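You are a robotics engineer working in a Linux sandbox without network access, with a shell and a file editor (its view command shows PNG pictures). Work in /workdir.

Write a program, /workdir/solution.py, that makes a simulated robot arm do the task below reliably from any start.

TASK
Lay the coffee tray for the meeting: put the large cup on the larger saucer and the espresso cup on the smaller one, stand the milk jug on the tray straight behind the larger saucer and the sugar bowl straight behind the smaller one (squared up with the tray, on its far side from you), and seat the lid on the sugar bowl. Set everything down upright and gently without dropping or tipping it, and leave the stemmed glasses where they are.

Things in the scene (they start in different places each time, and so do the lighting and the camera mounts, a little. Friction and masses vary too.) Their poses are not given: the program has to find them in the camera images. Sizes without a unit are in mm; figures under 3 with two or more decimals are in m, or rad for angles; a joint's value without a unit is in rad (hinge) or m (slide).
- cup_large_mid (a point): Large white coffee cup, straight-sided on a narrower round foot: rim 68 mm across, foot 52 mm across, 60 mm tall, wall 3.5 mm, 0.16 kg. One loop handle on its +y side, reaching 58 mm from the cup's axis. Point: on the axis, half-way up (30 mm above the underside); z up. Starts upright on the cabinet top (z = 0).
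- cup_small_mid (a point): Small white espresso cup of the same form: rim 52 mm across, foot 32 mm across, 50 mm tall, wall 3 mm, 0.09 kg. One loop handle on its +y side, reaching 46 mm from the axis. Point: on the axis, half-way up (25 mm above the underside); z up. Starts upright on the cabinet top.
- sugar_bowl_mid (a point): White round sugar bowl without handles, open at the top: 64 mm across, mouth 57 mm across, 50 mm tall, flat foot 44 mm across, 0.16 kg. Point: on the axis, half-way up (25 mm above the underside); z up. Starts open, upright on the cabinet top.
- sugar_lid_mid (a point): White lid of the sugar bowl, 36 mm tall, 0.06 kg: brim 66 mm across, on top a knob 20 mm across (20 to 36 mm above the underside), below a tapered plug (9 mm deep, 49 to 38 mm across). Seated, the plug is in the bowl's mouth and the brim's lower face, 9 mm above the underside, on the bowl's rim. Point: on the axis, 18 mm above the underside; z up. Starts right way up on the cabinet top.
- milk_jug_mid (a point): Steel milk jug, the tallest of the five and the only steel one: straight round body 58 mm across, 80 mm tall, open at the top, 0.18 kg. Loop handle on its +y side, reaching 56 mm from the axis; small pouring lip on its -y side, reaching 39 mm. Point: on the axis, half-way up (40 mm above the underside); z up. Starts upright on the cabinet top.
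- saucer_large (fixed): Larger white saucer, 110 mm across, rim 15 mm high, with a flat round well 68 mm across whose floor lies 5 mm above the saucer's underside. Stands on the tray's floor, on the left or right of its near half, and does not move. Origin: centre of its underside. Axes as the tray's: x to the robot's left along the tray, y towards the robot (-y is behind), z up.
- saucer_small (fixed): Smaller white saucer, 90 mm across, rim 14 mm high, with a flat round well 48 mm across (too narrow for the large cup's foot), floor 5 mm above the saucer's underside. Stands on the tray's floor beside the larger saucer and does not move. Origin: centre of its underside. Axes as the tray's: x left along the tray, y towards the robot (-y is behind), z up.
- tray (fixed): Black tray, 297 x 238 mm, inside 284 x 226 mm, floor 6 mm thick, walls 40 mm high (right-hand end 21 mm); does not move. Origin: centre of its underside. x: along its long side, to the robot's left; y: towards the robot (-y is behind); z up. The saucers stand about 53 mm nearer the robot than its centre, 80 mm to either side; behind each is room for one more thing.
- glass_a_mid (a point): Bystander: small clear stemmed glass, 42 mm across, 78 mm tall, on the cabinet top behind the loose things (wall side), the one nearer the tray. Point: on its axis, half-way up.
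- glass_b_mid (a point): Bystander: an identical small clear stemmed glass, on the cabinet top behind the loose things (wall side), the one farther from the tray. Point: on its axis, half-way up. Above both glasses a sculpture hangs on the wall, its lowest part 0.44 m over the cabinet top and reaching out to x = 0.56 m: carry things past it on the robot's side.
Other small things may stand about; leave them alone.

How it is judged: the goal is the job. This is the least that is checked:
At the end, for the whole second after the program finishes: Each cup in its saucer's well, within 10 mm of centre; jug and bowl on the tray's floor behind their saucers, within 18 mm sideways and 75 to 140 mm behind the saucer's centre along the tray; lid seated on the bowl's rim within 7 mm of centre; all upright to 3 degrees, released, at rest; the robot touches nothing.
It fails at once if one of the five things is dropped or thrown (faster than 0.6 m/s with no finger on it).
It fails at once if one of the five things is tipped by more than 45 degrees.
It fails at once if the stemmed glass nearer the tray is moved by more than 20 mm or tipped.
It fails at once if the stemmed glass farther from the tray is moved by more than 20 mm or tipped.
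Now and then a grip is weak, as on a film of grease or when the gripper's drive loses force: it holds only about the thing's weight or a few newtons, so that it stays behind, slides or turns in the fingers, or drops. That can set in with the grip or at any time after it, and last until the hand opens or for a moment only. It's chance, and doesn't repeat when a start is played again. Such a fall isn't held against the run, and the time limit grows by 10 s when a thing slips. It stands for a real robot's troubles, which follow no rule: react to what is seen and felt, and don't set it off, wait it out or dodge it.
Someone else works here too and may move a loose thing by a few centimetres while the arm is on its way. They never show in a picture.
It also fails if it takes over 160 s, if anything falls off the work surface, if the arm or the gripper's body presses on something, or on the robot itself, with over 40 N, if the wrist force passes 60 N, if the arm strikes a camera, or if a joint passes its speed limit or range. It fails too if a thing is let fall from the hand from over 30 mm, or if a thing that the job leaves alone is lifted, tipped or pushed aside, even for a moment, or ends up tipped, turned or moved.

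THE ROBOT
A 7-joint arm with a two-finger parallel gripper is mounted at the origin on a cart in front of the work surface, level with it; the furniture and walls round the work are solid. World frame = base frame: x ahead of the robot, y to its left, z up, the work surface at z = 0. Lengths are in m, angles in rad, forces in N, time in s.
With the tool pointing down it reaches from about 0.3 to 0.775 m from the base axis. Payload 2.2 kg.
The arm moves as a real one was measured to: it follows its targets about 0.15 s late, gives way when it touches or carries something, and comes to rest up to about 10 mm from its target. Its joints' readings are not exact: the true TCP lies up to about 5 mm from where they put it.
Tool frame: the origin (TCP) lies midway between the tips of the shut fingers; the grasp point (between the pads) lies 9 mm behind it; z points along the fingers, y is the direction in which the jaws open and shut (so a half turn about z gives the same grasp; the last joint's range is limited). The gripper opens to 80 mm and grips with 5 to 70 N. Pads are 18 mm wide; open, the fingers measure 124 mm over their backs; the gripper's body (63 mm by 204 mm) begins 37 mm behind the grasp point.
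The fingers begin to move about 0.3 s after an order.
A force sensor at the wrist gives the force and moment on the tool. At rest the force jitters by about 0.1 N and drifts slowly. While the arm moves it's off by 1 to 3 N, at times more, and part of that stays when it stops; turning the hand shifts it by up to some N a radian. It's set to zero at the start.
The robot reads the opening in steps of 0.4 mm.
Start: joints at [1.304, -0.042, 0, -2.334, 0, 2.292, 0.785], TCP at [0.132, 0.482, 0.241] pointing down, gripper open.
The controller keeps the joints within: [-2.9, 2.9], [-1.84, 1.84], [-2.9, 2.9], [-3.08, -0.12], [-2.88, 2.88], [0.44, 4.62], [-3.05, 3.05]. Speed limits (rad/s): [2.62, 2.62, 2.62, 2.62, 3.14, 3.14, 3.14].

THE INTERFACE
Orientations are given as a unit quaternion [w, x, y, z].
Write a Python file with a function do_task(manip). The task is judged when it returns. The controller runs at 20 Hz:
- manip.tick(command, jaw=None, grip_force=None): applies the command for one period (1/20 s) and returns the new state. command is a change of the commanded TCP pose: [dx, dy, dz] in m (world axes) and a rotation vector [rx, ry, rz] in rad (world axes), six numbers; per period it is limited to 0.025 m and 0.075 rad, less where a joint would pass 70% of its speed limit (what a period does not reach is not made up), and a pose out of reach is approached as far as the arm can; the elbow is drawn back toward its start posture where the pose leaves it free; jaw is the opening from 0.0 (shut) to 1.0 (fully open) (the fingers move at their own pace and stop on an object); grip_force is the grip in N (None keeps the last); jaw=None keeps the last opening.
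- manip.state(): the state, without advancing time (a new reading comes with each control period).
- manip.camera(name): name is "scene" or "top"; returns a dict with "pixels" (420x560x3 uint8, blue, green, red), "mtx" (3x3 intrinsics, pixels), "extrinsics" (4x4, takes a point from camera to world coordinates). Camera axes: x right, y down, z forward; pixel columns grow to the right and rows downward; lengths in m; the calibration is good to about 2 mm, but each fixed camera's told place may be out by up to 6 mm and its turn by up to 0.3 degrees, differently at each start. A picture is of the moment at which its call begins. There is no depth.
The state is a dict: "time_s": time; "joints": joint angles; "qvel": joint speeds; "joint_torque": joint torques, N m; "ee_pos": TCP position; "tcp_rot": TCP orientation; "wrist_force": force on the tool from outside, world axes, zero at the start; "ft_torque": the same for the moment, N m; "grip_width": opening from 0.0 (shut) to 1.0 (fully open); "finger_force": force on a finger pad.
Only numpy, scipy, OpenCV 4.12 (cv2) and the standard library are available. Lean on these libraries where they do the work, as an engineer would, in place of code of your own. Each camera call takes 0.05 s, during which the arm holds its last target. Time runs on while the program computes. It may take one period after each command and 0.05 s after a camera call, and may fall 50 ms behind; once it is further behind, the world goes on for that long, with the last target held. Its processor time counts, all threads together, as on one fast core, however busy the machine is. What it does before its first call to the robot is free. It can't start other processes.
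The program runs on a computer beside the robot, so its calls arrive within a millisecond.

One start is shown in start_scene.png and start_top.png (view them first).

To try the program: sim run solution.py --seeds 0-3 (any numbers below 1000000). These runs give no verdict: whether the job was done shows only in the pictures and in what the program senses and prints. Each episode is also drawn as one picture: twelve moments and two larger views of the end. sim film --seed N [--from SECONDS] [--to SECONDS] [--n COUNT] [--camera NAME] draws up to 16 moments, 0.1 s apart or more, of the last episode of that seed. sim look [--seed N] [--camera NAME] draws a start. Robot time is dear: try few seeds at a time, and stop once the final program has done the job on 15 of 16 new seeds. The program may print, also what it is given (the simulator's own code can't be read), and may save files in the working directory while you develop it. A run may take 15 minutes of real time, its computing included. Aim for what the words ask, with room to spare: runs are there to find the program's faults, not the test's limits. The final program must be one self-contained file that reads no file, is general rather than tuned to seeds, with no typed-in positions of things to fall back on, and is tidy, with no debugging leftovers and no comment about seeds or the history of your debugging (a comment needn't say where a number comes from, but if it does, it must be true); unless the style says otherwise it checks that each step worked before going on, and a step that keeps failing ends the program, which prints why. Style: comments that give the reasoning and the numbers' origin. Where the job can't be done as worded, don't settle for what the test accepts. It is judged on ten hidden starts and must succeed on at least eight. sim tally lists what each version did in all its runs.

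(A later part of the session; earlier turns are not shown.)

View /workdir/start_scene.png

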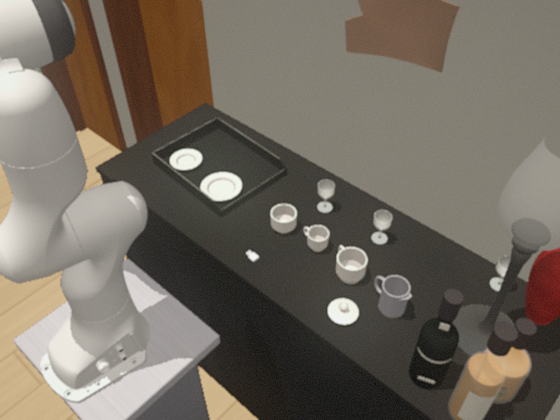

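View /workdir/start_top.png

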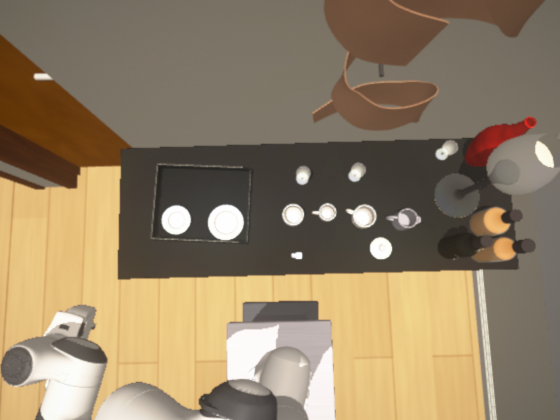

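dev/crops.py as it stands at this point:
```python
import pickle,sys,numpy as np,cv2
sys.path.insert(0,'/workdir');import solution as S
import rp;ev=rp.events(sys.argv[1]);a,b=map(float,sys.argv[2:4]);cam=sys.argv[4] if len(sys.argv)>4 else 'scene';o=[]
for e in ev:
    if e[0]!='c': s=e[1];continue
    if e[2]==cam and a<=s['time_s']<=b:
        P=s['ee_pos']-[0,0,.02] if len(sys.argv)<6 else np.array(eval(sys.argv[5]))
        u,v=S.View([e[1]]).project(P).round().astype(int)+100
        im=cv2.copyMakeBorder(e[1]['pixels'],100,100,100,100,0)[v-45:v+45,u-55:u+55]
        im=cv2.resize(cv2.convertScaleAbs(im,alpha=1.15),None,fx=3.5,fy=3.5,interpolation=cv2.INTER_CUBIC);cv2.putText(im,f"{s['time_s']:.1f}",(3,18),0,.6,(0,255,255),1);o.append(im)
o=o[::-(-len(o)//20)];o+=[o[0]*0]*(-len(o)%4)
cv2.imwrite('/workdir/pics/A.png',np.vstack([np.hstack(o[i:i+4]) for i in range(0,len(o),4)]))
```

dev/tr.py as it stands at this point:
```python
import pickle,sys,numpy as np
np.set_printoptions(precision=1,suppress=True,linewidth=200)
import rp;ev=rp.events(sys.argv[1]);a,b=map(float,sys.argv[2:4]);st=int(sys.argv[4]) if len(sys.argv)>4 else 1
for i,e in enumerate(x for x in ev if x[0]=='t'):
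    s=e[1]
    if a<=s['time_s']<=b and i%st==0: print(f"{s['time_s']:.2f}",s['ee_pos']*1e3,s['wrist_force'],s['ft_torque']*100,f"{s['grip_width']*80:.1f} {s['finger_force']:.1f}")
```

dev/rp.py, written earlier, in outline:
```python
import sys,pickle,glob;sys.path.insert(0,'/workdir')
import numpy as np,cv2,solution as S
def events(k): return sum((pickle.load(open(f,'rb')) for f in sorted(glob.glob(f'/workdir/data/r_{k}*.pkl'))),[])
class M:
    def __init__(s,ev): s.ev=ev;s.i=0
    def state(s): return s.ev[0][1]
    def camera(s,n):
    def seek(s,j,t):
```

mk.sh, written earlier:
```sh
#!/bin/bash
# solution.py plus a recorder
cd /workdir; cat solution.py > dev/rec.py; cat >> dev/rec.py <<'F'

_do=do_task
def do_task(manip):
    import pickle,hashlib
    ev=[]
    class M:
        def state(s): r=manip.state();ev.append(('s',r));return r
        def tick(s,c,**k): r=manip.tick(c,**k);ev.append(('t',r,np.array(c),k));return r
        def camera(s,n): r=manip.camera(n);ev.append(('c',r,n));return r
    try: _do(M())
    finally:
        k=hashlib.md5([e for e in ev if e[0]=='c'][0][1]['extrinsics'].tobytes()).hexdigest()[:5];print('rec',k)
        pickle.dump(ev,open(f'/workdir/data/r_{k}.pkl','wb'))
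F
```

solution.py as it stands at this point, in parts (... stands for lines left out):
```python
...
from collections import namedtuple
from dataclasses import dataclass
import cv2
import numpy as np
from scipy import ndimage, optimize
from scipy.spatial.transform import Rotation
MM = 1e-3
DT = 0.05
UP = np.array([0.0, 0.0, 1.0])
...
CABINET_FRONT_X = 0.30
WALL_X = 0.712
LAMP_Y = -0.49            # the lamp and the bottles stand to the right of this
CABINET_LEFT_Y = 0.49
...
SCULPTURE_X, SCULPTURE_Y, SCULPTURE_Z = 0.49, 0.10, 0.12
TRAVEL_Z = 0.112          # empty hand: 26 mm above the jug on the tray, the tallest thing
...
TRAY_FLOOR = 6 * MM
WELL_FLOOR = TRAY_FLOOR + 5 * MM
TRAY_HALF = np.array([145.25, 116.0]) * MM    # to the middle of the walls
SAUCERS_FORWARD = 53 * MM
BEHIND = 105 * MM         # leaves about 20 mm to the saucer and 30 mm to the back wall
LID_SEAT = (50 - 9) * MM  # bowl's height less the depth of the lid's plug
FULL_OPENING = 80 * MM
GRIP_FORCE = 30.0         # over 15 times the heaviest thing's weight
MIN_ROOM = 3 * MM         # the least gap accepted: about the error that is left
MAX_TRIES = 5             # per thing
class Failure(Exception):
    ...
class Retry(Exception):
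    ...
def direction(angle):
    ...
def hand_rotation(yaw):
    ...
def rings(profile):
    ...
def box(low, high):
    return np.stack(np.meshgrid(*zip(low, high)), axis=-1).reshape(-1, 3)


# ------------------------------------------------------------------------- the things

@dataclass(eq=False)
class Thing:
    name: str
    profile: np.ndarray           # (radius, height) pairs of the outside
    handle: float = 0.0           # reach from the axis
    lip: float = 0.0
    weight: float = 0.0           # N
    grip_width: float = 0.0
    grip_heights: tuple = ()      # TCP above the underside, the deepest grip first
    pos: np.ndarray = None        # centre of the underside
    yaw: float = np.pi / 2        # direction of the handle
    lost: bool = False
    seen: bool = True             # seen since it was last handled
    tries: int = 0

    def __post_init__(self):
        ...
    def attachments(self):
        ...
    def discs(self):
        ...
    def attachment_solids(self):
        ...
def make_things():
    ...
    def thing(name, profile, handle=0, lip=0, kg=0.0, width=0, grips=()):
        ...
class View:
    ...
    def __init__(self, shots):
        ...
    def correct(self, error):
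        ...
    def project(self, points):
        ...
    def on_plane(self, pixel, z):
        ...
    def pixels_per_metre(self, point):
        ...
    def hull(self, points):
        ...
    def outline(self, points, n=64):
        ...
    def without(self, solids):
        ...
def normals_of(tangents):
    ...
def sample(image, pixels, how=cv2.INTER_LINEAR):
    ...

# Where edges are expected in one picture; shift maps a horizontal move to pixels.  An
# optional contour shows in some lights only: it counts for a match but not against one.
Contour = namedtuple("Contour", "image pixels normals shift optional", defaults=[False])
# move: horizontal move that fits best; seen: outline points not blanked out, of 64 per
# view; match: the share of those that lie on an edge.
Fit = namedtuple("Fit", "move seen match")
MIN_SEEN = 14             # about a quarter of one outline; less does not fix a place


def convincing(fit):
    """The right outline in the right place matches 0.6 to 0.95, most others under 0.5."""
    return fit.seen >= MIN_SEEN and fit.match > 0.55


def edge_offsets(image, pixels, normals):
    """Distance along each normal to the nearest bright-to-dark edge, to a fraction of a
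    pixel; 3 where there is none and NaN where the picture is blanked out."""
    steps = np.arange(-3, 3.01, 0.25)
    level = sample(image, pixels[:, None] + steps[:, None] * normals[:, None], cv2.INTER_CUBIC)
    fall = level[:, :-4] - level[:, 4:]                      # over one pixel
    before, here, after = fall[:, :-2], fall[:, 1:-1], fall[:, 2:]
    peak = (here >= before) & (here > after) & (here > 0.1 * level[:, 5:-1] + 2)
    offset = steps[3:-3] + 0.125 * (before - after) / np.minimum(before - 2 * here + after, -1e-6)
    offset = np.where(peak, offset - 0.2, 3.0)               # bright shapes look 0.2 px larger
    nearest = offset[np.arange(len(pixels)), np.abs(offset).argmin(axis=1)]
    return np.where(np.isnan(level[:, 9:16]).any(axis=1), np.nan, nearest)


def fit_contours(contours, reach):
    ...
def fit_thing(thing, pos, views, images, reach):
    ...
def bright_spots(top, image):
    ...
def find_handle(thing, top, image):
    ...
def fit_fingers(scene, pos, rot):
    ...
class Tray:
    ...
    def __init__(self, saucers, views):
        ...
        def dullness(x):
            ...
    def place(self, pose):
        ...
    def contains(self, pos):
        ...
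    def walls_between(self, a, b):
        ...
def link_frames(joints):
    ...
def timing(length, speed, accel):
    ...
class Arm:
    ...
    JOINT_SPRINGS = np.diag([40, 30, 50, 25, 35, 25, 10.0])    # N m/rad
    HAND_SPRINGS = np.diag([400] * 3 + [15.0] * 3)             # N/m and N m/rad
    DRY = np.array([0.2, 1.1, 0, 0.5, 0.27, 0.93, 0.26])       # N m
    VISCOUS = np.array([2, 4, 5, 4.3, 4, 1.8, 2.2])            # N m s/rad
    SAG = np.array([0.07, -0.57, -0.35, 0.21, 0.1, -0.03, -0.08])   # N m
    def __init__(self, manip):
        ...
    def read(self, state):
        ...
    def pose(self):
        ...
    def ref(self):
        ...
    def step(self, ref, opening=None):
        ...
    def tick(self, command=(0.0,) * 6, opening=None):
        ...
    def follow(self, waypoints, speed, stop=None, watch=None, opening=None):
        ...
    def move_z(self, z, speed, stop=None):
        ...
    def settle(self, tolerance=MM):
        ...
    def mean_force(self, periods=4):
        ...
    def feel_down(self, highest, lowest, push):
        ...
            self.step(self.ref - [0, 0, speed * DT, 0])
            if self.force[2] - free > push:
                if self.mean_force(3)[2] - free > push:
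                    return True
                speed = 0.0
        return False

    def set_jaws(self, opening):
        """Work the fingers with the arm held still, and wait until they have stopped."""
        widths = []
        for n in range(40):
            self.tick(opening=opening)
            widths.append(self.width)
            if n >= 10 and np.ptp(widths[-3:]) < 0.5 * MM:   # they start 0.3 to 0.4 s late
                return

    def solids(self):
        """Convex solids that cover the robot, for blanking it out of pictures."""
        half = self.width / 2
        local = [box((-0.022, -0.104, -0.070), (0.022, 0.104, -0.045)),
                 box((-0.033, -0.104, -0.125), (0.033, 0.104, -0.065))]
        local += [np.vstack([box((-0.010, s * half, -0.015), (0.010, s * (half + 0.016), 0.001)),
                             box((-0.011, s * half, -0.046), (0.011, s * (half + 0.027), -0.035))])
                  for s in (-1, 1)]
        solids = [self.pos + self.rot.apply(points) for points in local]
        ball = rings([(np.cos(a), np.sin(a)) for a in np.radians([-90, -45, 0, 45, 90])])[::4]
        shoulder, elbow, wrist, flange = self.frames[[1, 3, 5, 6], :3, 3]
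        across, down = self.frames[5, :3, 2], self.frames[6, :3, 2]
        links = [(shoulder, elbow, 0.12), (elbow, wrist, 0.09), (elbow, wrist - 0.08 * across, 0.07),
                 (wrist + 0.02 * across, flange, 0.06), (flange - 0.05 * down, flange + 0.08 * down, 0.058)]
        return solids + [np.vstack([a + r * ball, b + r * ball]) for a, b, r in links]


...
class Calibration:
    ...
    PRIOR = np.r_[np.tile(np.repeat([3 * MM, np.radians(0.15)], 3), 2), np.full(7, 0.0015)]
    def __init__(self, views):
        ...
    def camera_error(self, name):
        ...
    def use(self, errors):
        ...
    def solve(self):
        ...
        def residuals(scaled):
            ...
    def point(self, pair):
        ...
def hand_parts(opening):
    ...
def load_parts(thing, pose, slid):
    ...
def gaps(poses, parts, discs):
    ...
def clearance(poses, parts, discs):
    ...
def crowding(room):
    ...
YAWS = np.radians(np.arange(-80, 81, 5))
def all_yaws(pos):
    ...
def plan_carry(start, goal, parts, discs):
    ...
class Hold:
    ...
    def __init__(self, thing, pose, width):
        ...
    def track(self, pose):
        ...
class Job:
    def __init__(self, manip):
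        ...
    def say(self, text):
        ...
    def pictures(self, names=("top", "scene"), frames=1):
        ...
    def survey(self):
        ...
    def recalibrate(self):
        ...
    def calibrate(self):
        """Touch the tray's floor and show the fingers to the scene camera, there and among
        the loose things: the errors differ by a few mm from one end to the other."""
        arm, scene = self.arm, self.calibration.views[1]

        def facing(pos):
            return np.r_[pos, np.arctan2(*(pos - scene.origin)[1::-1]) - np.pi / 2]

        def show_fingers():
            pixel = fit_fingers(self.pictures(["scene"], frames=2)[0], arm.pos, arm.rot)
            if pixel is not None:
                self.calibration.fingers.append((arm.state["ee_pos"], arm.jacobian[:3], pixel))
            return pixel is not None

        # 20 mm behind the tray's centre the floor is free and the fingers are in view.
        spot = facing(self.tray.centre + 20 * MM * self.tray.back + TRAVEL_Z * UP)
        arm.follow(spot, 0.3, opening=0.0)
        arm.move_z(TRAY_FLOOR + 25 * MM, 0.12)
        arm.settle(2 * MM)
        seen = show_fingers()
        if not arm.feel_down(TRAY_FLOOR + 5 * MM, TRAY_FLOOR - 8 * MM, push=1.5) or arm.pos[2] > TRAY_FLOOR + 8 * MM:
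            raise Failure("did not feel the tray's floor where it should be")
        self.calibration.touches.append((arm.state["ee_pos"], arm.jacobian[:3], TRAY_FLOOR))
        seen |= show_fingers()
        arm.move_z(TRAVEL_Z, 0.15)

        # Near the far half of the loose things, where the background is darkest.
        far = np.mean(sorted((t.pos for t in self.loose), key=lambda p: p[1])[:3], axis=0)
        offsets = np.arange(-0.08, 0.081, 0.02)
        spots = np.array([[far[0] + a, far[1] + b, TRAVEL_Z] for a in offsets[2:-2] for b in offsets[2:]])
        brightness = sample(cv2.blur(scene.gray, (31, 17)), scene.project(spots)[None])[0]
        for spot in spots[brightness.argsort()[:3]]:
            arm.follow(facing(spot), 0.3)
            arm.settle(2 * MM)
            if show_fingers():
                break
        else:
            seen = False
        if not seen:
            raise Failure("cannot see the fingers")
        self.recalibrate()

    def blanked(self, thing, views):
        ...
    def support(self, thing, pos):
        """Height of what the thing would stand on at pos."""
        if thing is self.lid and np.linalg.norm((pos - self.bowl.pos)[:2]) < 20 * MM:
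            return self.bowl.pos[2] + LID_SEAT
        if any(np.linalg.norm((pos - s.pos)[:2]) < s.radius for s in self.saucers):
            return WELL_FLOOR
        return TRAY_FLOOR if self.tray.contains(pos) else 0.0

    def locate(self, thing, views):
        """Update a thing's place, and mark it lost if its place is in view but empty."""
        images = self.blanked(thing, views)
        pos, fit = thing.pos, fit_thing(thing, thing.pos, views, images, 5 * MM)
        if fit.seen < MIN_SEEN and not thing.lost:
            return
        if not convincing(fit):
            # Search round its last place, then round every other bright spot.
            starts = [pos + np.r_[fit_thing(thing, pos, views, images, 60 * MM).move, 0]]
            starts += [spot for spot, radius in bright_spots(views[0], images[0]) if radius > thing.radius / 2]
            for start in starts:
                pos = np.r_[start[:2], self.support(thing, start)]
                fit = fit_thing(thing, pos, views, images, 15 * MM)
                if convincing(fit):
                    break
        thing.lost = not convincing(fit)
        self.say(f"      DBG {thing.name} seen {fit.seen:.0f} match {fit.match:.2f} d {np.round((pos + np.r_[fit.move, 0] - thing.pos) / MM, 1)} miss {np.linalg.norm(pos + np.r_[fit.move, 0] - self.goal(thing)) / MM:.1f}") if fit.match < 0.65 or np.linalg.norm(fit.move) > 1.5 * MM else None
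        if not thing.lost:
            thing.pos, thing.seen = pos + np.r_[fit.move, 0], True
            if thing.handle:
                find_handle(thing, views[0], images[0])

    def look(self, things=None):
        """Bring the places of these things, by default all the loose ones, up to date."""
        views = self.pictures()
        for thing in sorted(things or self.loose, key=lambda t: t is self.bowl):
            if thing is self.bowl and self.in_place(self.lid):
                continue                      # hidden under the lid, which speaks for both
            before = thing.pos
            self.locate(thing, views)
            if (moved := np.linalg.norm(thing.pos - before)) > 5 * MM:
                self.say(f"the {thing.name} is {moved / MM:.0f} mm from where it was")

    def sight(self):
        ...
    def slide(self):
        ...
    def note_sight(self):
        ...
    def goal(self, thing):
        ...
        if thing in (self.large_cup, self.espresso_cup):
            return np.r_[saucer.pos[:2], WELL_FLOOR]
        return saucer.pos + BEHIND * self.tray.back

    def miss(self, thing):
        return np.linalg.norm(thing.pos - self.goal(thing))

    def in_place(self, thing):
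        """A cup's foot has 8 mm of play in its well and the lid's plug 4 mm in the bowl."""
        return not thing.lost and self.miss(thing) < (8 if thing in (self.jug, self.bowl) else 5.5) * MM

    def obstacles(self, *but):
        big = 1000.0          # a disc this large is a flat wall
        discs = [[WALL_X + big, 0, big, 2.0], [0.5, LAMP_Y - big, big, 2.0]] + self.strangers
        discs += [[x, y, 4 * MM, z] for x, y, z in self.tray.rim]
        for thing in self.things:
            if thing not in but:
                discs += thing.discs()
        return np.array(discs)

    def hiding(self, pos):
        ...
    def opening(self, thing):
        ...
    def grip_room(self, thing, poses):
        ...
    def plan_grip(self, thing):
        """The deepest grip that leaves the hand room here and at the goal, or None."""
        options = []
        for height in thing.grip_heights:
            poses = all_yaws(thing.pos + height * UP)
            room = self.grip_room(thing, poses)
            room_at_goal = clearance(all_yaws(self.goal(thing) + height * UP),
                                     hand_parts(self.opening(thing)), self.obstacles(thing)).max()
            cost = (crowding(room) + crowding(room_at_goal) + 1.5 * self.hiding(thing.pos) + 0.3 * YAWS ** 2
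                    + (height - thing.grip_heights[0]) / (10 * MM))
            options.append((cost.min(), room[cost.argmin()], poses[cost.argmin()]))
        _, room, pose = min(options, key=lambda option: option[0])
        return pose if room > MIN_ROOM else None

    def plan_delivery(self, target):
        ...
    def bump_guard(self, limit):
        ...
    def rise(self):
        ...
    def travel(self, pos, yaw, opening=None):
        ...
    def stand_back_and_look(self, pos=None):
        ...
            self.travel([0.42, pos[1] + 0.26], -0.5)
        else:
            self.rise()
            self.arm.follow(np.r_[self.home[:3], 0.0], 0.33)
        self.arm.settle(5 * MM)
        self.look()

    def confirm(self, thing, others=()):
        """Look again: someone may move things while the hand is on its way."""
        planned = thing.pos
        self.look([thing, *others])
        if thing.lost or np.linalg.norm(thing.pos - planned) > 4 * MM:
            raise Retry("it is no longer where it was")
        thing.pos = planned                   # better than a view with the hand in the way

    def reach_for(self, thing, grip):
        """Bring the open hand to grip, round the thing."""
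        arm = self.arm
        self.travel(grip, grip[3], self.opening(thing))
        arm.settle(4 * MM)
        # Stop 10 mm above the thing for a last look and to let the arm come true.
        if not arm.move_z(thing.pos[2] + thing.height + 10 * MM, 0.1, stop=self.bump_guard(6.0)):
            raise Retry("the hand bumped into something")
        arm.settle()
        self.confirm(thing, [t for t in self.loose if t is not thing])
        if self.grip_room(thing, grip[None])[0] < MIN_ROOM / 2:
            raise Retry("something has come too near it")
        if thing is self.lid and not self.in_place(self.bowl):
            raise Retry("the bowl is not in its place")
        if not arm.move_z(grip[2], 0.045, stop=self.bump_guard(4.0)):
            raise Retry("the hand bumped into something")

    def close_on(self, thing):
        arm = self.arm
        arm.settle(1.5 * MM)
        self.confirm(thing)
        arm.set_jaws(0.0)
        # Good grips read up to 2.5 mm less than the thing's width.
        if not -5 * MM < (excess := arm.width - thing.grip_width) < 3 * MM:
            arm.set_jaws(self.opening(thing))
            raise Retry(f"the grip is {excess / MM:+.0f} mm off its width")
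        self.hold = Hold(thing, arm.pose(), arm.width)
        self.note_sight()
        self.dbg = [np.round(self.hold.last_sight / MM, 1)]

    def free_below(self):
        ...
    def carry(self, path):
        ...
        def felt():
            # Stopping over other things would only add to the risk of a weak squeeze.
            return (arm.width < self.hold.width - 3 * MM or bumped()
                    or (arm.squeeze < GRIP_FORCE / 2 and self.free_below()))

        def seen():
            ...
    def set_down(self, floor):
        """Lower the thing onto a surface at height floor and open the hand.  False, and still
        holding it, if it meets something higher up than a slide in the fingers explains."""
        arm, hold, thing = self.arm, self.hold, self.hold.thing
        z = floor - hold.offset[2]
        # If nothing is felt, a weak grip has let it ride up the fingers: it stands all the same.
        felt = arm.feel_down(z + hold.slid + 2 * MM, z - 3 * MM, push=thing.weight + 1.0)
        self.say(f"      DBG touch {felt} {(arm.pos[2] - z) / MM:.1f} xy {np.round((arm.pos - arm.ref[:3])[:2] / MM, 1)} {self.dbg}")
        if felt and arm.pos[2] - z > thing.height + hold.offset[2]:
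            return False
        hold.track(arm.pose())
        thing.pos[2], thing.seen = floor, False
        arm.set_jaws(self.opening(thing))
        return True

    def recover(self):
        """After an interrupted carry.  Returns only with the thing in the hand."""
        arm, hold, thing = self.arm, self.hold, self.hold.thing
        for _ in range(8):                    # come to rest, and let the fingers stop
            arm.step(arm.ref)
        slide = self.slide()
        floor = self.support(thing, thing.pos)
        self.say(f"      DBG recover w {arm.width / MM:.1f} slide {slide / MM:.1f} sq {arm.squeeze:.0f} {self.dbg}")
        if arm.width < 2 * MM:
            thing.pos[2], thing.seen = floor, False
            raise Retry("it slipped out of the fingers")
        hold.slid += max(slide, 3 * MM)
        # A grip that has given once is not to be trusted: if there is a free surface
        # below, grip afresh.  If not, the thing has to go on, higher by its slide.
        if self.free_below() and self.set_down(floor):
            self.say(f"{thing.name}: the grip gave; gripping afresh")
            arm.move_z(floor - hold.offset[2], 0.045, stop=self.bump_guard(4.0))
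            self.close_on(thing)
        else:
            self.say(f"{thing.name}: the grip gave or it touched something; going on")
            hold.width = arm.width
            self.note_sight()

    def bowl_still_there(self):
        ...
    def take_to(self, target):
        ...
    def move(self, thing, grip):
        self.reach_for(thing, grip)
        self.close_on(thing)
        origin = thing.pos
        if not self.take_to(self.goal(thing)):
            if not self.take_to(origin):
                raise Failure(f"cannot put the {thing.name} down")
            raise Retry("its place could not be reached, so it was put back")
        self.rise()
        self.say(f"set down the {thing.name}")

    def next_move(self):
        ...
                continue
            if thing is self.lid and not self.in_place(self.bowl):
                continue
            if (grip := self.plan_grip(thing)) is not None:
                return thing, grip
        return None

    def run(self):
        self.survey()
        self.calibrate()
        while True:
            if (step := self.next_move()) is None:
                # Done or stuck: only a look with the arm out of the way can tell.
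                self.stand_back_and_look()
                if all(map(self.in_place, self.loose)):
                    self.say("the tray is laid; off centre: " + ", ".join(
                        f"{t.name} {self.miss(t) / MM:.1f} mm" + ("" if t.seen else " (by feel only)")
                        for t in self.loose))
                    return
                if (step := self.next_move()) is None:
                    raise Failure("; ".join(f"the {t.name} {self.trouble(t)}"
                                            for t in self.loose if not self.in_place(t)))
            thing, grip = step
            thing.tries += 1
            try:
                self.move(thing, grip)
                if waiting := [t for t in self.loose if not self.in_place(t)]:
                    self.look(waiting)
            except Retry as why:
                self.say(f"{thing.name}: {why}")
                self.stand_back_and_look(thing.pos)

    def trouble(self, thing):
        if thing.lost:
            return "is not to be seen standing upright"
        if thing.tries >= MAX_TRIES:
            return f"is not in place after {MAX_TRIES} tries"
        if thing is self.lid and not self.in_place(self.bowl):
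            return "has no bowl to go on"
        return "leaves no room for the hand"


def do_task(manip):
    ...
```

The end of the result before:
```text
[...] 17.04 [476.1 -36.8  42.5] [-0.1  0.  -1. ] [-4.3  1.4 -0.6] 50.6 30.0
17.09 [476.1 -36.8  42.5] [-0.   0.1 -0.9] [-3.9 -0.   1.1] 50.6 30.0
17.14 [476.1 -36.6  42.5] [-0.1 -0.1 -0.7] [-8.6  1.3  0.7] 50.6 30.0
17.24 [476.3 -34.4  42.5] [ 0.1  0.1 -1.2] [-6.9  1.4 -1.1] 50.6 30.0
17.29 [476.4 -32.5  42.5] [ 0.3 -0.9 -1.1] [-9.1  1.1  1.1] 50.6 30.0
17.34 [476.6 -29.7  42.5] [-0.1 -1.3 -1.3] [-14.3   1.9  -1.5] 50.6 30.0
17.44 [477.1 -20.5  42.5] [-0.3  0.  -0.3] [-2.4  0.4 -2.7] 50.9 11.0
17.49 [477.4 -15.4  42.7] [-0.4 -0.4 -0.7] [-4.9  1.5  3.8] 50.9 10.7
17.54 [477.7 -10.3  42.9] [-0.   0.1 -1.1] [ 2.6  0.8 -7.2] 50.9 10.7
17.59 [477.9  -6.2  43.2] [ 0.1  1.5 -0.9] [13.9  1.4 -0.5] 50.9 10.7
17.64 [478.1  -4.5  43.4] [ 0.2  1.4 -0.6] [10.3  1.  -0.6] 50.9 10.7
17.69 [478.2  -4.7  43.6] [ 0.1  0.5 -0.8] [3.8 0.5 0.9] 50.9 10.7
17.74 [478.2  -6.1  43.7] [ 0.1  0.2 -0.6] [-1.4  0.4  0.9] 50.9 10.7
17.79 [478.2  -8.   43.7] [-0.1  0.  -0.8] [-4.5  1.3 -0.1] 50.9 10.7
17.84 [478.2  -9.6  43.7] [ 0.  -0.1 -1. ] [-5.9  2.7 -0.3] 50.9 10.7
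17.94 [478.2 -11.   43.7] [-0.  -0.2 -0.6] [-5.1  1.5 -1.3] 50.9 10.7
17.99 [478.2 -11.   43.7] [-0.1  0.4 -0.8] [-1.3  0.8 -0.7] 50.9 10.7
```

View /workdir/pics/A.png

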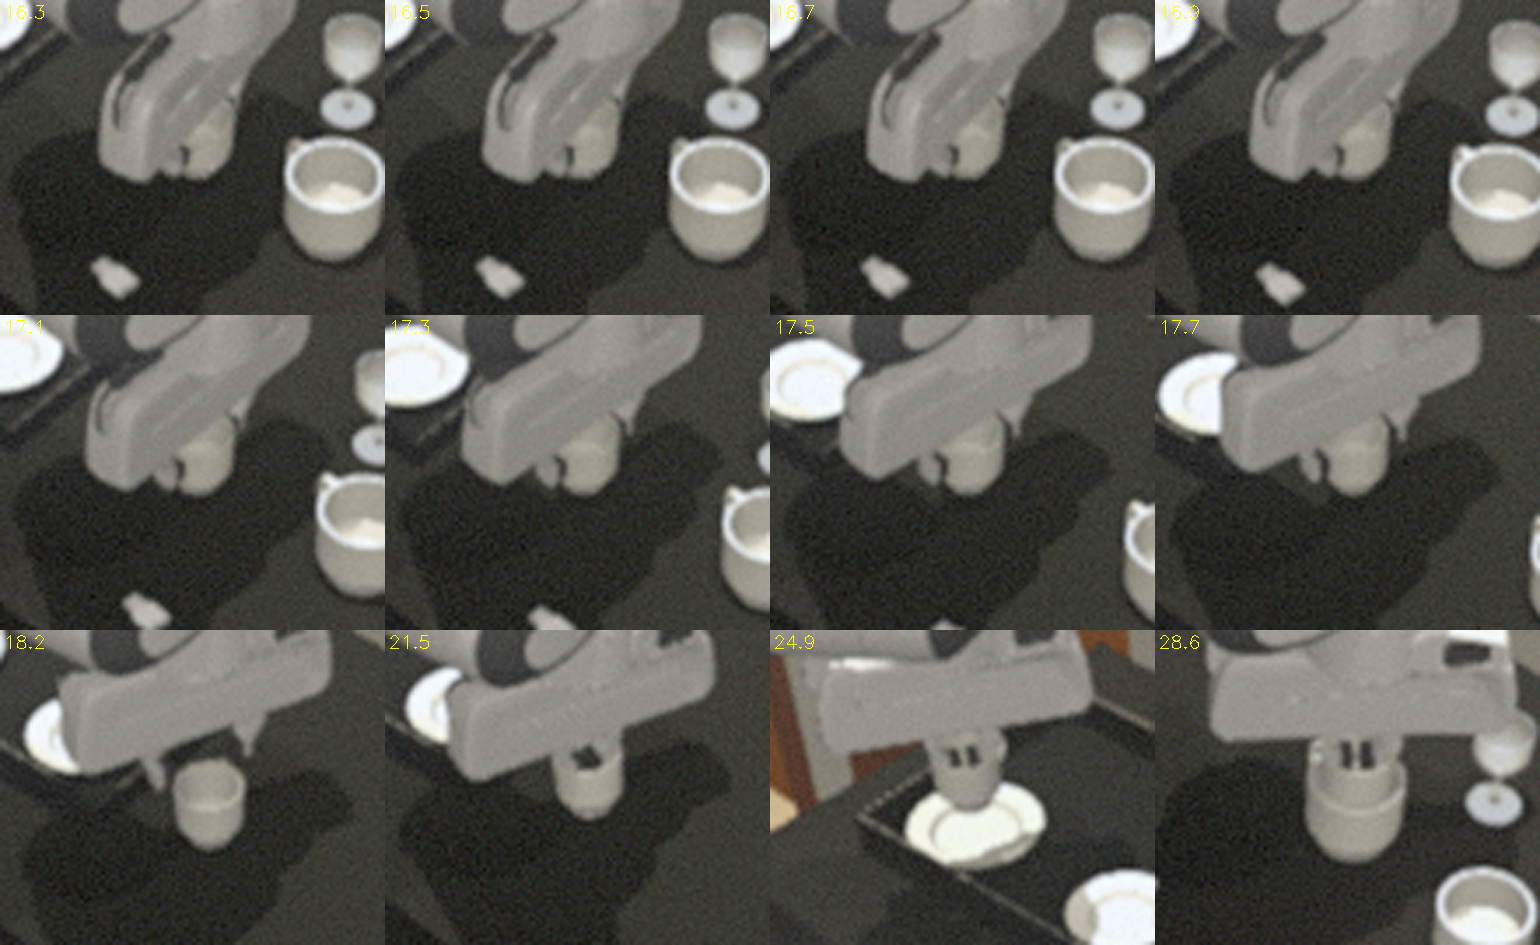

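```bash
cd /workdir; python3 - <<'E'
s=open('solution.py').read()
def rep(a,b):
    global s
    assert s.count(a)==1,a
    s=s.replace(a,b)
def cut(a,b,new):
    global s
    i=s.index(a);j=s.index(b,i);s=s[:i]+new+s[j:]
cut('    def set_jaws','    def solids','''    def set_jaws(self, opening):
        """Work the fingers with the arm held still, and wait until they have stopped."""
        self.wait_for_fingers(lambda: self.tick(opening=opening))

    def wait_for_fingers(self, one_period):
        widths = []
        for n in range(40):
            one_period()
            widths.append(self.width)
            if n >= 10 and np.ptp(widths[-3:]) < 0.5 * MM:   # they start 0.3 to 0.4 s late
                return

''')
cut('def convincing(fit)','def edge_offsets','')
cut('    def locate(self','    def look(self','''    def locate(self, thing, views):
        """Update a thing's place; mark it lost if its place is in view but empty.  The right
        outline in the right place matches 0.6 to 0.95, a wrong one mostly under 0.5."""
        images = self.blanked(thing, views)

        def places():
            """Where it was, then near there, then at any other bright spot.  A search that
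            wide could hit on a chance edge, so its finds need more of the outline."""
            yield thing.pos, 5 * MM, MIN_SEEN
            starts = [thing.pos + np.r_[fit_thing(thing, thing.pos, views, images, 60 * MM).move, 0]]
            starts += [spot for spot, radius in bright_spots(views[0], images[0]) if radius > thing.radius / 2]
            for start in starts:
                yield np.r_[start[:2], self.support(thing, start)], 15 * MM, WELL_SEEN

        in_view = None
        for pos, reach, needed in places():
            fit = fit_thing(thing, pos, views, images, reach)
            if fit.seen >= needed and fit.match > 0.55:
                thing.pos, thing.seen, thing.lost = pos + np.r_[fit.move, 0], True, False
                if thing.handle:
                    find_handle(thing, views[0], images[0])
                return
            if in_view is None:
                in_view = fit.seen
                if in_view < MIN_SEEN and not thing.lost:
                    return
        thing.lost |= in_view >= WELL_SEEN

''')
rep('''MIN_SEEN = 14             # about a quarter of one outline; less does not fix a place
''','''MIN_SEEN = 14             # about a quarter of one outline; less does not fix a place
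WELL_SEEN = 20            # about what shows of a cup against the tray when it is on its saucer
''')
cut('    def in_place','    def obstacles','''    def in_place(self, thing):
        """A cup's foot has 8 mm of play in its well and the lid's plug 4 mm in the bowl;
        the cameras measure either to about 2 mm."""
        return not thing.lost and self.miss(thing) < (5.5 if thing is self.lid else 6.5) * MM

''')
rep("arm.squeeze < GRIP_FORCE / 2","arm.squeeze < 0.7 * GRIP_FORCE")
rep('''        arm.settle(4 * MM)
        # Stop 10''','''        arm.settle(4 * MM)
        if arm.width < self.opening(thing) - 3 * MM:
            self.open_hand(thing)
        # Stop 10''')
rep('''    def confirm(self''','''    def open_hand(self, thing):
        self.arm.set_jaws(self.opening(thing))
        if self.arm.width < self.opening(thing) - 3 * MM:
            # They may be spread inside a vessel, which would then come along.
            self.arm.set_jaws(self.arm.width / 2)
            raise Retry("the fingers would not open")

    def confirm(self''')
rep('''            arm.set_jaws(self.opening(thing))
            raise Retry(f"the grip is''','''            self.open_hand(thing)
            raise Retry(f"the grip is''')
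rep('''        arm.set_jaws(self.opening(thing))
        return True''','''        self.open_hand(thing)
        return True''')
cut('        for _ in range(8):   ','        hold.slid += ','''        arm.wait_for_fingers(lambda: arm.step(arm.ref))
        slide = self.slide()
        floor = self.support(thing, thing.pos)
        self.say(f"      DBG recover w {arm.width / MM:.1f} slide {slide / MM:.1f} sq {arm.squeeze:.0f} {self.dbg}")
        if arm.width < hold.width / 2:
            if arm.width > 2 * MM:
                # They have caught its rim or handle: see that it stands, and barely open.
                arm.feel_down(arm.pos[2] - 10 * MM, floor - hold.offset[2], push=thing.weight + 1.0)
                arm.set_jaws(arm.width + 10 * MM)
            thing.pos[2], thing.seen = floor, False
            raise Retry("it slipped out of the fingers")
''')
rep('''            arm.move_z(floor - hold.offset[2], 0.045, stop=self.bump_guard(4.0))
            self.close_on(thing)
''','''            self.confirm(thing)
            self.close_on(thing, floor - hold.offset[2])
''')
rep('''        if not arm.move_z(grip[2], 0.045, stop=self.bump_guard(4.0)):
            raise Retry("the hand bumped into something")

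    def close_on(self, thing):
        arm = self.arm
''','''
    def close_on(self, thing, z):
        """Lower the open fingers round the thing, to height z, and grip."""
        arm = self.arm
        if not arm.move_z(z, 0.045, stop=self.bump_guard(4.0)):
            raise Retry("the hand bumped into something")
''')
rep('"""Bring the open hand to grip, round the thing."""','"""Bring the open hand to just above the thing."""')
rep('''        self.close_on(thing)
        origin''','''        self.close_on(thing, grip[2])
        origin''')
cut('    def run(self)','    def trouble','''    def run(self):
        self.survey()
        self.calibrate()
        retried = None
        while True:
            step = self.next_move()
            if step is None or (step[0].tries and step[0] is not retried):
                # Whether all is done, or something set down has to be put right, is only
                # decided with the arm out of the way.
                self.stand_back_and_look()
                if (step := self.next_move()) is None:
                    break
            thing, grip = step
            thing.tries += 1
            try:
                self.move(thing, grip)
                retried = None
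                if waiting := [t for t in self.loose if not self.in_place(t)]:
                    self.look(waiting)
            except Retry as why:
                self.say(f"{thing.name}: {why}")
                self.stand_back_and_look(thing.pos)
                retried = thing
        if left := [t for t in self.loose if not self.in_place(t)]:
            raise Failure("; ".join(f"the {t.name} {self.trouble(t)}" for t in left))
        self.say("the tray is laid; off centre: " + ", ".join(
            f"{t.name} {self.miss(t) / MM:.1f} mm" + ("" if t.seen else " (by feel only)") for t in self.loose))

''')
open('solution.py','w').write(s)
E
dev/mk.sh; (cat dev/rec.py; echo "PLANS={'fe6ac':[(1,.16,.5),(3,-.25,.5),(5,-.1,.6),(7,0,.5)],'f104c':[(1,.02,.4),(4,-.2,.15)],'*':[(1,.08,.4),(4,.12,.12),(6,.1,.4)]}"; cat dev/inj.txt) > dev/inj.py
sed -i 's/^        far = np.mean(sorted((t.pos for t in self.loose), key=lambda p: p\[1\])\[:3\], axis=0)/        far = np.array([.42,.1,0])/' dev/inj.py
rm data/r_*; sim run dev/inj.py --seeds 6,8,3 | cut -c1-170 | grep -v "DBG touch True 0\.[0-9]"
```

```text
seed 6: stopped at 160.01 s: out of time (160.01 s, 0.29 s of it while the program computed)
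  peaks (forces smoothed over 0.04 s; joint_speed as a share of its limit): {'wrist_N': 8.94, 'joint_speed': 0.4}
  printed:
    fe6ac [(1, 0.16, 0.5), (3, -0.25, 0.5), (5, -0.1, 0.6), (7, 0, 0.5)]
      18.2 INJECT (1, 0.16, 0.5) [0.473 0.161 0.078]
      20.0 s        DBG recover w 0.4 slide 0.0 sq 0 [array([-0. , -0.9]), 0.6, 0.5, 0.4, 0.4, 0.9, 0.4, 0.5, None, None, None, 1.7, None, None, None, None]
      20.0 s  large cup: it slipped out of the fingers
      23.3 s  the large cup is 87 mm from where it was
      28.6 s  large cup: the hand bumped into something
      37.5 s  large cup: the hand bumped into something
      46.5 s  large cup: the hand bumped into something
      55.4 s  large cup: the hand bumped into something
      76.1 s  set down the jug
      84.8 INJECT (3, -0.25, 0.5) [ 0.463 -0.249  0.044]
      85.8 s        DBG recover w 49.5 slide 22.4 sq 30 [array([-0. , -0.1]), 0.5, 0.2, 0.4, 0.5, 0.3, 0.5, 22.4]
      86.5 s        DBG touch True 17.8 xy [-0.3  1.6] [array([-0. , -0.1]), 0.5, 0.2, 0.4, 0.5, 0.3, 0.5, 22.4]
      87.3 s  espresso cup: the grip gave; gripping afresh
      87.3 s  the espresso cup is 10 mm from where it was
      87.3 s  espresso cup: it is no longer where it was
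     105.2 s  set down the espresso cup
     115.3 INJECT (5, -0.1, 0.6) [ 0.483 -0.093  0.043]
     116.2 s        DBG recover w 66.9 slide 23.6 sq 0 [array([ 1.2, -0.5]), 0.3, 0.1, 0.2, 0.3, 0.8, 0.7, 1.0, 1.4, 1.6, 1.8, 1.7, 2.2, 2.3, 2.0, 23.6]
     116.9 s        DBG touch True 19.1 xy [0.7 1.2] [array([ 1.2, -0.5]), 0.3, 0.1, 0.2, 0.3, 0.8, 0.7, 1.0, 1.4, 1.6, 1.8, 1.7, 2.2, 2.3, 2.0, 23.6]
     117.6 s  bowl: the grip gave; gripping afresh
     117.6 s  bowl: it is no longer where it was
     134.7 s  set down the bowl
     144.8 INJECT (7, 0, 0.5) [0.503 0.003 0.07 ]
     146.3 s        DBG recover w 0.4 slide 0.0 sq 0 [array([ 0.3, -0.4]), 0.3, 0.2, 0.2, 0.3, 0.1, 0.1, 0.3, 0.6, 0.4, 0.6, 0.4, 0.4, 0.6, 0.5, 0.8, 2.5, None, None, Non
     146.3 s  lid: it slipped out of the fingers
     157.7 s  lid: the grip is -20 mm off its width
    rec fe6ac
seed 8: ran (123.85 s, 0.3 s of it while the program computed)
  peaks (forces smoothed over 0.04 s; joint_speed as a share of its limit): {'wrist_N': 7.83, 'joint_speed': 0.39}; upsets: ['cup_large was moved 16 mm at 10.4 s']
  printed:
    f104c [(1, 0.02, 0.4), (4, -0.2, 0.15)]
      12.7 s  the large cup is 15 mm from where it was
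      17.3 INJECT (1, 0.02, 0.4) [0.463 0.021 0.044]
      18.8 s        DBG recover w 0.4 slide 39.5 sq 0 [array([-1.6, -0.3]), 0.2, 0.4, 0.4, 0.7, 0.7, 0.7, 0.8, 1.0, 39.5]
      18.8 s  espresso cup: it slipped out of the fingers
      21.8 s  the espresso cup is 10 mm from where it was
      35.9 s  set down the espresso cup
      51.5 s  set down the large cup
      60.2 INJECT (4, -0.2, 0.15) [ 0.452 -0.196  0.045]
      61.2 s        DBG recover w 56.4 slide 34.5 sq 28 [array([0.5, 0.5]), 0.5, 0.2, 0.3, 0.6, 1.3, 1.2, 1.6, 34.5]
      61.8 s        DBG touch True 17.1 xy [-0.1  0. ] [array([0.5, 0.5]), 0.5, 0.2, 0.3, 0.6, 1.3, 1.2, 1.6, 34.5]
      62.6 s  bowl: the grip gave; gripping afresh
      62.6 s  the bowl is 20 mm from where it was
      62.6 s  bowl: it is no longer where it was
      79.9 s  set down the bowl
      87.7 s        DBG recover w 56.0 slide 0.5 sq 11 [array([-0.6,  0.2]), 0.5]
      88.5 s        DBG touch False -3.4 xy [0.1 0.5] [array([-0.6,  0.2]), 0.5]
      89.3 s  jug: the grip gave; gripping afresh
     102.6 s  set down the jug
     119.7 s  set down the lid
     122.3 s  the tray is laid; off centre: large cup 1.0 mm, espresso cup 1.1 mm, jug 1.7 mm, bowl 0.6 mm, lid 0.4 mm
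    rec f104c
seed 3: ran (94.41 s, 0.36 s of it while the program computed)
  peaks (forces smoothed over 0.04 s; joint_speed as a share of its limit): {'wrist_N': 10.32, 'joint_speed': 0.32}; upsets: ['cup_large was moved 25 mm at 28.6 s']
  printed:
    34a11 [(1, 0.08, 0.4), (4, 0.12, 0.12), (6, 0.1, 0.4)]
      17.8 INJECT (1, 0.08, 0.4) [0.521 0.083 0.08 ]
      18.7 s        DBG recover w 56.7 slide 27.6 sq 30 [array([-0.6, -0.7]), 0.5, 0.2, 0.2, 0.3, 0.5, 0.6, 0.9, None, 1.2, 27.6]
      19.3 s        DBG touch True 25.1 xy [1.4 1.7] [array([-0.6, -0.7]), 0.5, 0.2, 0.2, 0.3, 0.5, 0.6, 0.9, None, 1.2, 27.6]
      20.1 s  jug: the grip gave; gripping afresh
      21.6 s  the jug is 6 mm from where it was
      21.6 s  jug: it is no longer where it was
      25.7 s  the jug is 8 mm from where it was
      30.6 s  the large cup is 25 mm from where it was
      42.4 s  set down the bowl
      60.0 s  set down the espresso cup
      71.1 INJECT (4, 0.12, 0.12) [0.444 0.12  0.065]
      72.4 s        DBG touch True 21.0 xy [0.7 0.4] [array([-0.7,  0.2]), 0.3, 0.3, 0.5, 0.3, 0.5, 0.7, 0.7, 1.1, 1.1, 1.2, 1.3, 1.7, 1.9, 1.8, 2.0, 2.4, None, None, Non
      74.2 s  set down the large cup
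      90.4 s  set down the lid
      92.8 s  the tray is laid; off centre: large cup 1.2 mm, espresso cup 0.2 mm, jug 4.2 mm, bowl 0.7 mm, lid 0.7 mm
    rec 34a11
seed 3 drawn, picture: /workdir/pics/film_35_3.png
seed 6 drawn, picture: /workdir/pics/film_35_6.png
seed 8 drawn, picture: /workdir/pics/film_35_8.png
3 run
```

```bash
cd /workdir; python3 dev/crops.py fe6ac 19.5 64 scene '[.47,.22,.04]'; cp pics/A.png pics/B.png; python3 dev/crops.py fe6ac 146 160 scene '[.52,.1,.03]';python3 dev/tr.py fe6ac 26.5 28.8 4
```

View /workdir/pics/B.png

View /workdir/pics/A.png

```text
26.59 [481.  231.2  80.4] [ 0.7 -0.4 -0.5] [-0.5  0.2  1. ] 80.0 0.0
26.79 [481.4 231.1  76.1] [ 0.5 -0.1  0.5] [-2.3 -0.4  1.6] 80.0 0.0
26.99 [482.5 232.2  77. ] [ 0.5 -0.3 -0.1] [-1.4 -1.3  1.9] 80.0 0.0
27.19 [482.2 232.7  76.8] [ 0.5 -0.2  0.2] [-4.   0.3  2.4] 80.0 0.0
27.39 [482.  233.   76.8] [ 0.4 -0.3 -0.2] [-4.1 -0.3  0.4] 80.0 0.0
27.59 [481.8 233.2  76.7] [ 0.5 -0.4  0.2] [-3.2 -0.5  1.9] 80.0 0.0
27.89 [481.7 233.4  76.6] [ 0.5 -0.5  0.3] [-3.5 -1.2  1.1] 80.0 0.0
28.09 [481.8 233.1  76.5] [0.5 0.  0.6] [-1.4 -2.6  2.8] 80.0 0.0
28.29 [481.3 232.3  72. ] [ 0.8 -0.4  0.6] [-1.8 -1.1  2.4] 80.0 0.0
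28.49 [480.5 231.9  62.2] [ 0.7 -0.2  0.2] [-2.2 -1.2  3.1] 80.0 0.0
28.69 [480.5 234.2  58.7] [-1.5  0.8  8.1] [43.6 75.4  4.2] 80.0 4.4
```

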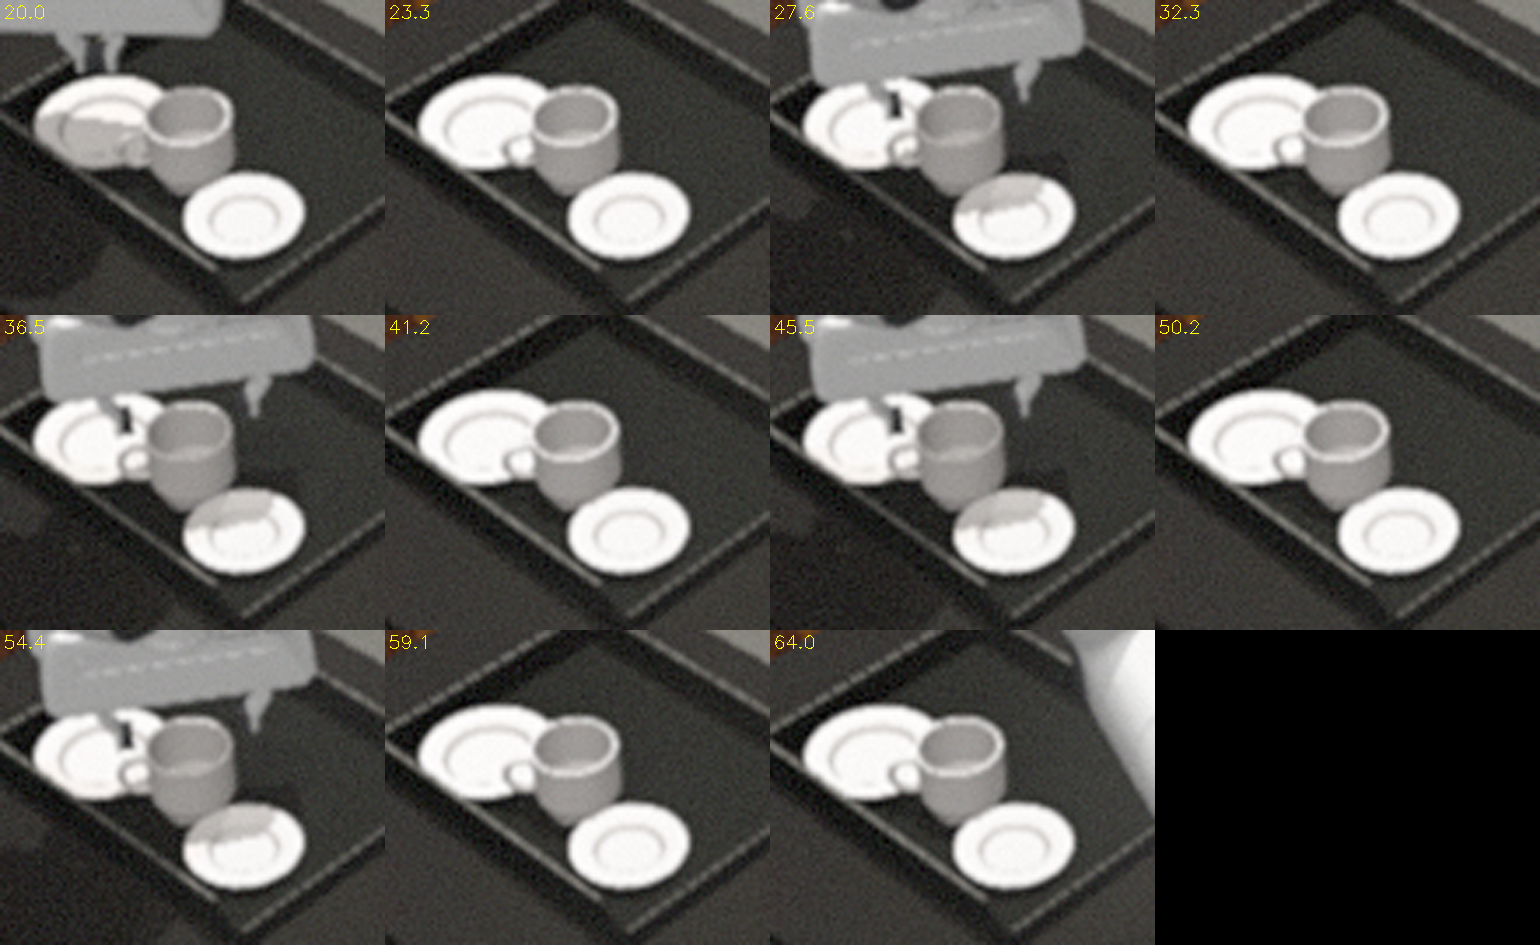

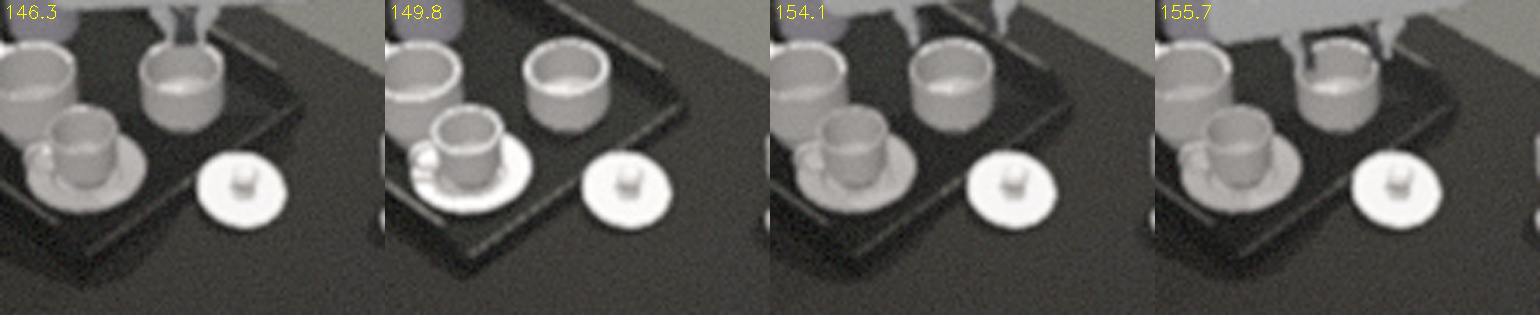

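```bash
cd /workdir; python3 - <<'E'
s=open('solution.py').read()
def rep(a,b):
    global s
    assert s.count(a)==1,a
    s=s.replace(a,b)
def cut(a,b,new):
    global s
    i=s.index(a);j=s.index(b,i);s=s[:i]+new+s[j:]
cut('    def locate(self','    def look(self','''    def rest_heights(self, thing, pos):
        """Heights at which the thing may stand at pos.  After a fall it may be propped on
        a saucer's rim or the tray's low wall, up to 15 mm above the tray's floor."""
        floor = self.support(thing, pos)
        off_well = min(np.linalg.norm((pos - s.pos)[:2]) for s in self.saucers)
        if 12 * MM < off_well < self.saucers[0].radius + thing.radius and floor < LID_SEAT:
            return TRAY_FLOOR + np.arange(0, 16, 3) * MM
        return [floor]

    def locate(self, thing, views):
        """Update a thing's place; mark it lost if its place is in view but empty.  The right
        outline in the right place matches 0.6 to 0.95, a wrong one mostly under 0.5."""
        images = self.blanked(thing, views)

        def attempt(pos, reach, needed):
            """The weight of evidence for a place near pos, the place, and the fit."""
            fit = fit_thing(thing, pos, views, images, reach)
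            return (fit.seen >= needed) * fit.seen * (fit.match - 0.55), pos + np.r_[fit.move, 0], fit

        evidence, pos, fit = attempt(thing.pos, 5 * MM, MIN_SEEN)
        if fit.seen < MIN_SEEN and not thing.lost:
            return
        if evidence <= 0 or thing.lost or not thing.seen:
            # Also try round its last place and at every unexplained bright spot, and believe
            # the best: the open bowl, for one, can pass for the lid if that is not found.
            # So wide a search may hit on a chance edge, so it needs more of the outline.
            starts = [thing.pos + np.r_[fit_thing(thing, thing.pos, views, images, 60 * MM).move, 0]]
            starts += [spot for spot, radius in bright_spots(views[0], images[0]) if radius > thing.radius / 2]
            finds = [attempt(np.r_[start[:2], z], 15 * MM, WELL_SEEN)
                     for start in starts for z in self.rest_heights(thing, start)]
            evidence, pos, _ = max([(evidence, pos, fit)] + finds, key=lambda find: find[0])
        if evidence > 0:
            thing.pos, thing.seen, thing.lost = pos, True, False
            if thing.handle:
                find_handle(thing, views[0], images[0])
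        elif fit.seen >= WELL_SEEN:
            thing.lost = True

''')
rep('''            thing.pos[2], thing.seen = floor, False
            raise Retry("it slipped''','''            thing.pos[2], thing.lost = floor, True
            raise Retry("it slipped''')
rep('''            return (arm.width < self.hold.width - 3 * MM or bumped()
''','''            return (arm.width < self.hold.width - 3 * MM or arm.squeeze < 0.5 or bumped()
''')
rep('''    tries: int = 0
''','''    tries: int = 0
    failed_yaw: float = np.inf    # of the last grip that came to nothing
''')
rep('''                    + (height - thing.grip_heights[0]) / (10 * MM))
''','''                    + (height - thing.grip_heights[0]) / (10 * MM)
                    + 3 * np.exp(-((YAWS - thing.failed_yaw) / 0.5) ** 2))
''')
rep('''        if not arm.move_z(z, 0.045, stop=self.bump_guard(4.0)):
            raise''','''        if not arm.move_z(z, 0.045, stop=self.bump_guard(4.0)):
            thing.failed_yaw = arm.ref[3]
            raise''')
rep('''            self.open_hand(thing)
            raise Retry(f"the grip is''','''            thing.failed_yaw = arm.ref[3]
            self.open_hand(thing)
            raise Retry(f"the grip is''')
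open('solution.py','w').write(s)
E
cat > dev/t1.py <<'E'
from rp import *
import time
m=M(events('fe6ac'));j=S.Job(m);j.survey();c=j.large_cup
m.seek(j,23.3);V=j.pictures();c.pos=np.array([.47,.32,.011]);c.lost=True;t=time.process_time();j.locate(c,V);print(c.pos*1e3,c.lost,time.process_time()-t)
for z in range(6,24,3):
    p=np.r_[c.pos[:2],z*1e-3];f=S.fit_thing(c,p,V,j.blanked(c,V),.015);print(z,(p[:2]+f.move)*1e3,f.seen,f.match)
o=draw(j,V,[c])
for t in j.loose[1:]: t.pos=j.goal(t)
m.seek(j,149.8);V=j.pictures();j.locate(j.bowl,V);l=j.lid;l.pos=j.goal(l);print('bowl as lid',S.fit_thing(l,l.pos,V,j.blanked(l,V),.005));l.lost=True;j.locate(l,V);print(l.pos*1e3,l.lost)
cv2.imwrite('/workdir/pics/A.png',np.hstack([o,draw(j,V,[l])]))
E
python3 dev/t1.py; python3 dev/rp.py f104c 34a11 | grep ^lid; python3 dev/t1.py >/dev/null
```

View /workdir/pics/A.png

```text
[480.  232.9   6. ] False 0.0640229080000001
6 [480.  232.9] 90.80970447258007 0.8333957349440461
9 [479.2 232.1] 85.9169841793033 0.7972194957220321
12 [478.9 231.8] 86.98751761797449 0.6635590135945164
15 [478.4 231.2] 89.23569416117233 0.6189235635939814
18 [478.  230.6] 87.43347495112033 0.6196157575974152
21 [477.5 230.2] 90.53621045255755 0.6039279503203944
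bowl as lid Fit(move=array([-0., -0.]), seen=np.float64(92.0), match=np.float64(0.7616263465970221))
[529.1  57.1   0. ] False
lid both [0.5 1. ] 90 0.93 | lid top [0.6 1.2] 44 0.94 | lid scene [0.3 0.6] 43 0.95 | 
lid both [-1.4  0.5] 89 0.92 | lid top [-1.5  0.6] 47 0.97 | lid scene [-1.1  0.1] 43 0.89 |
```

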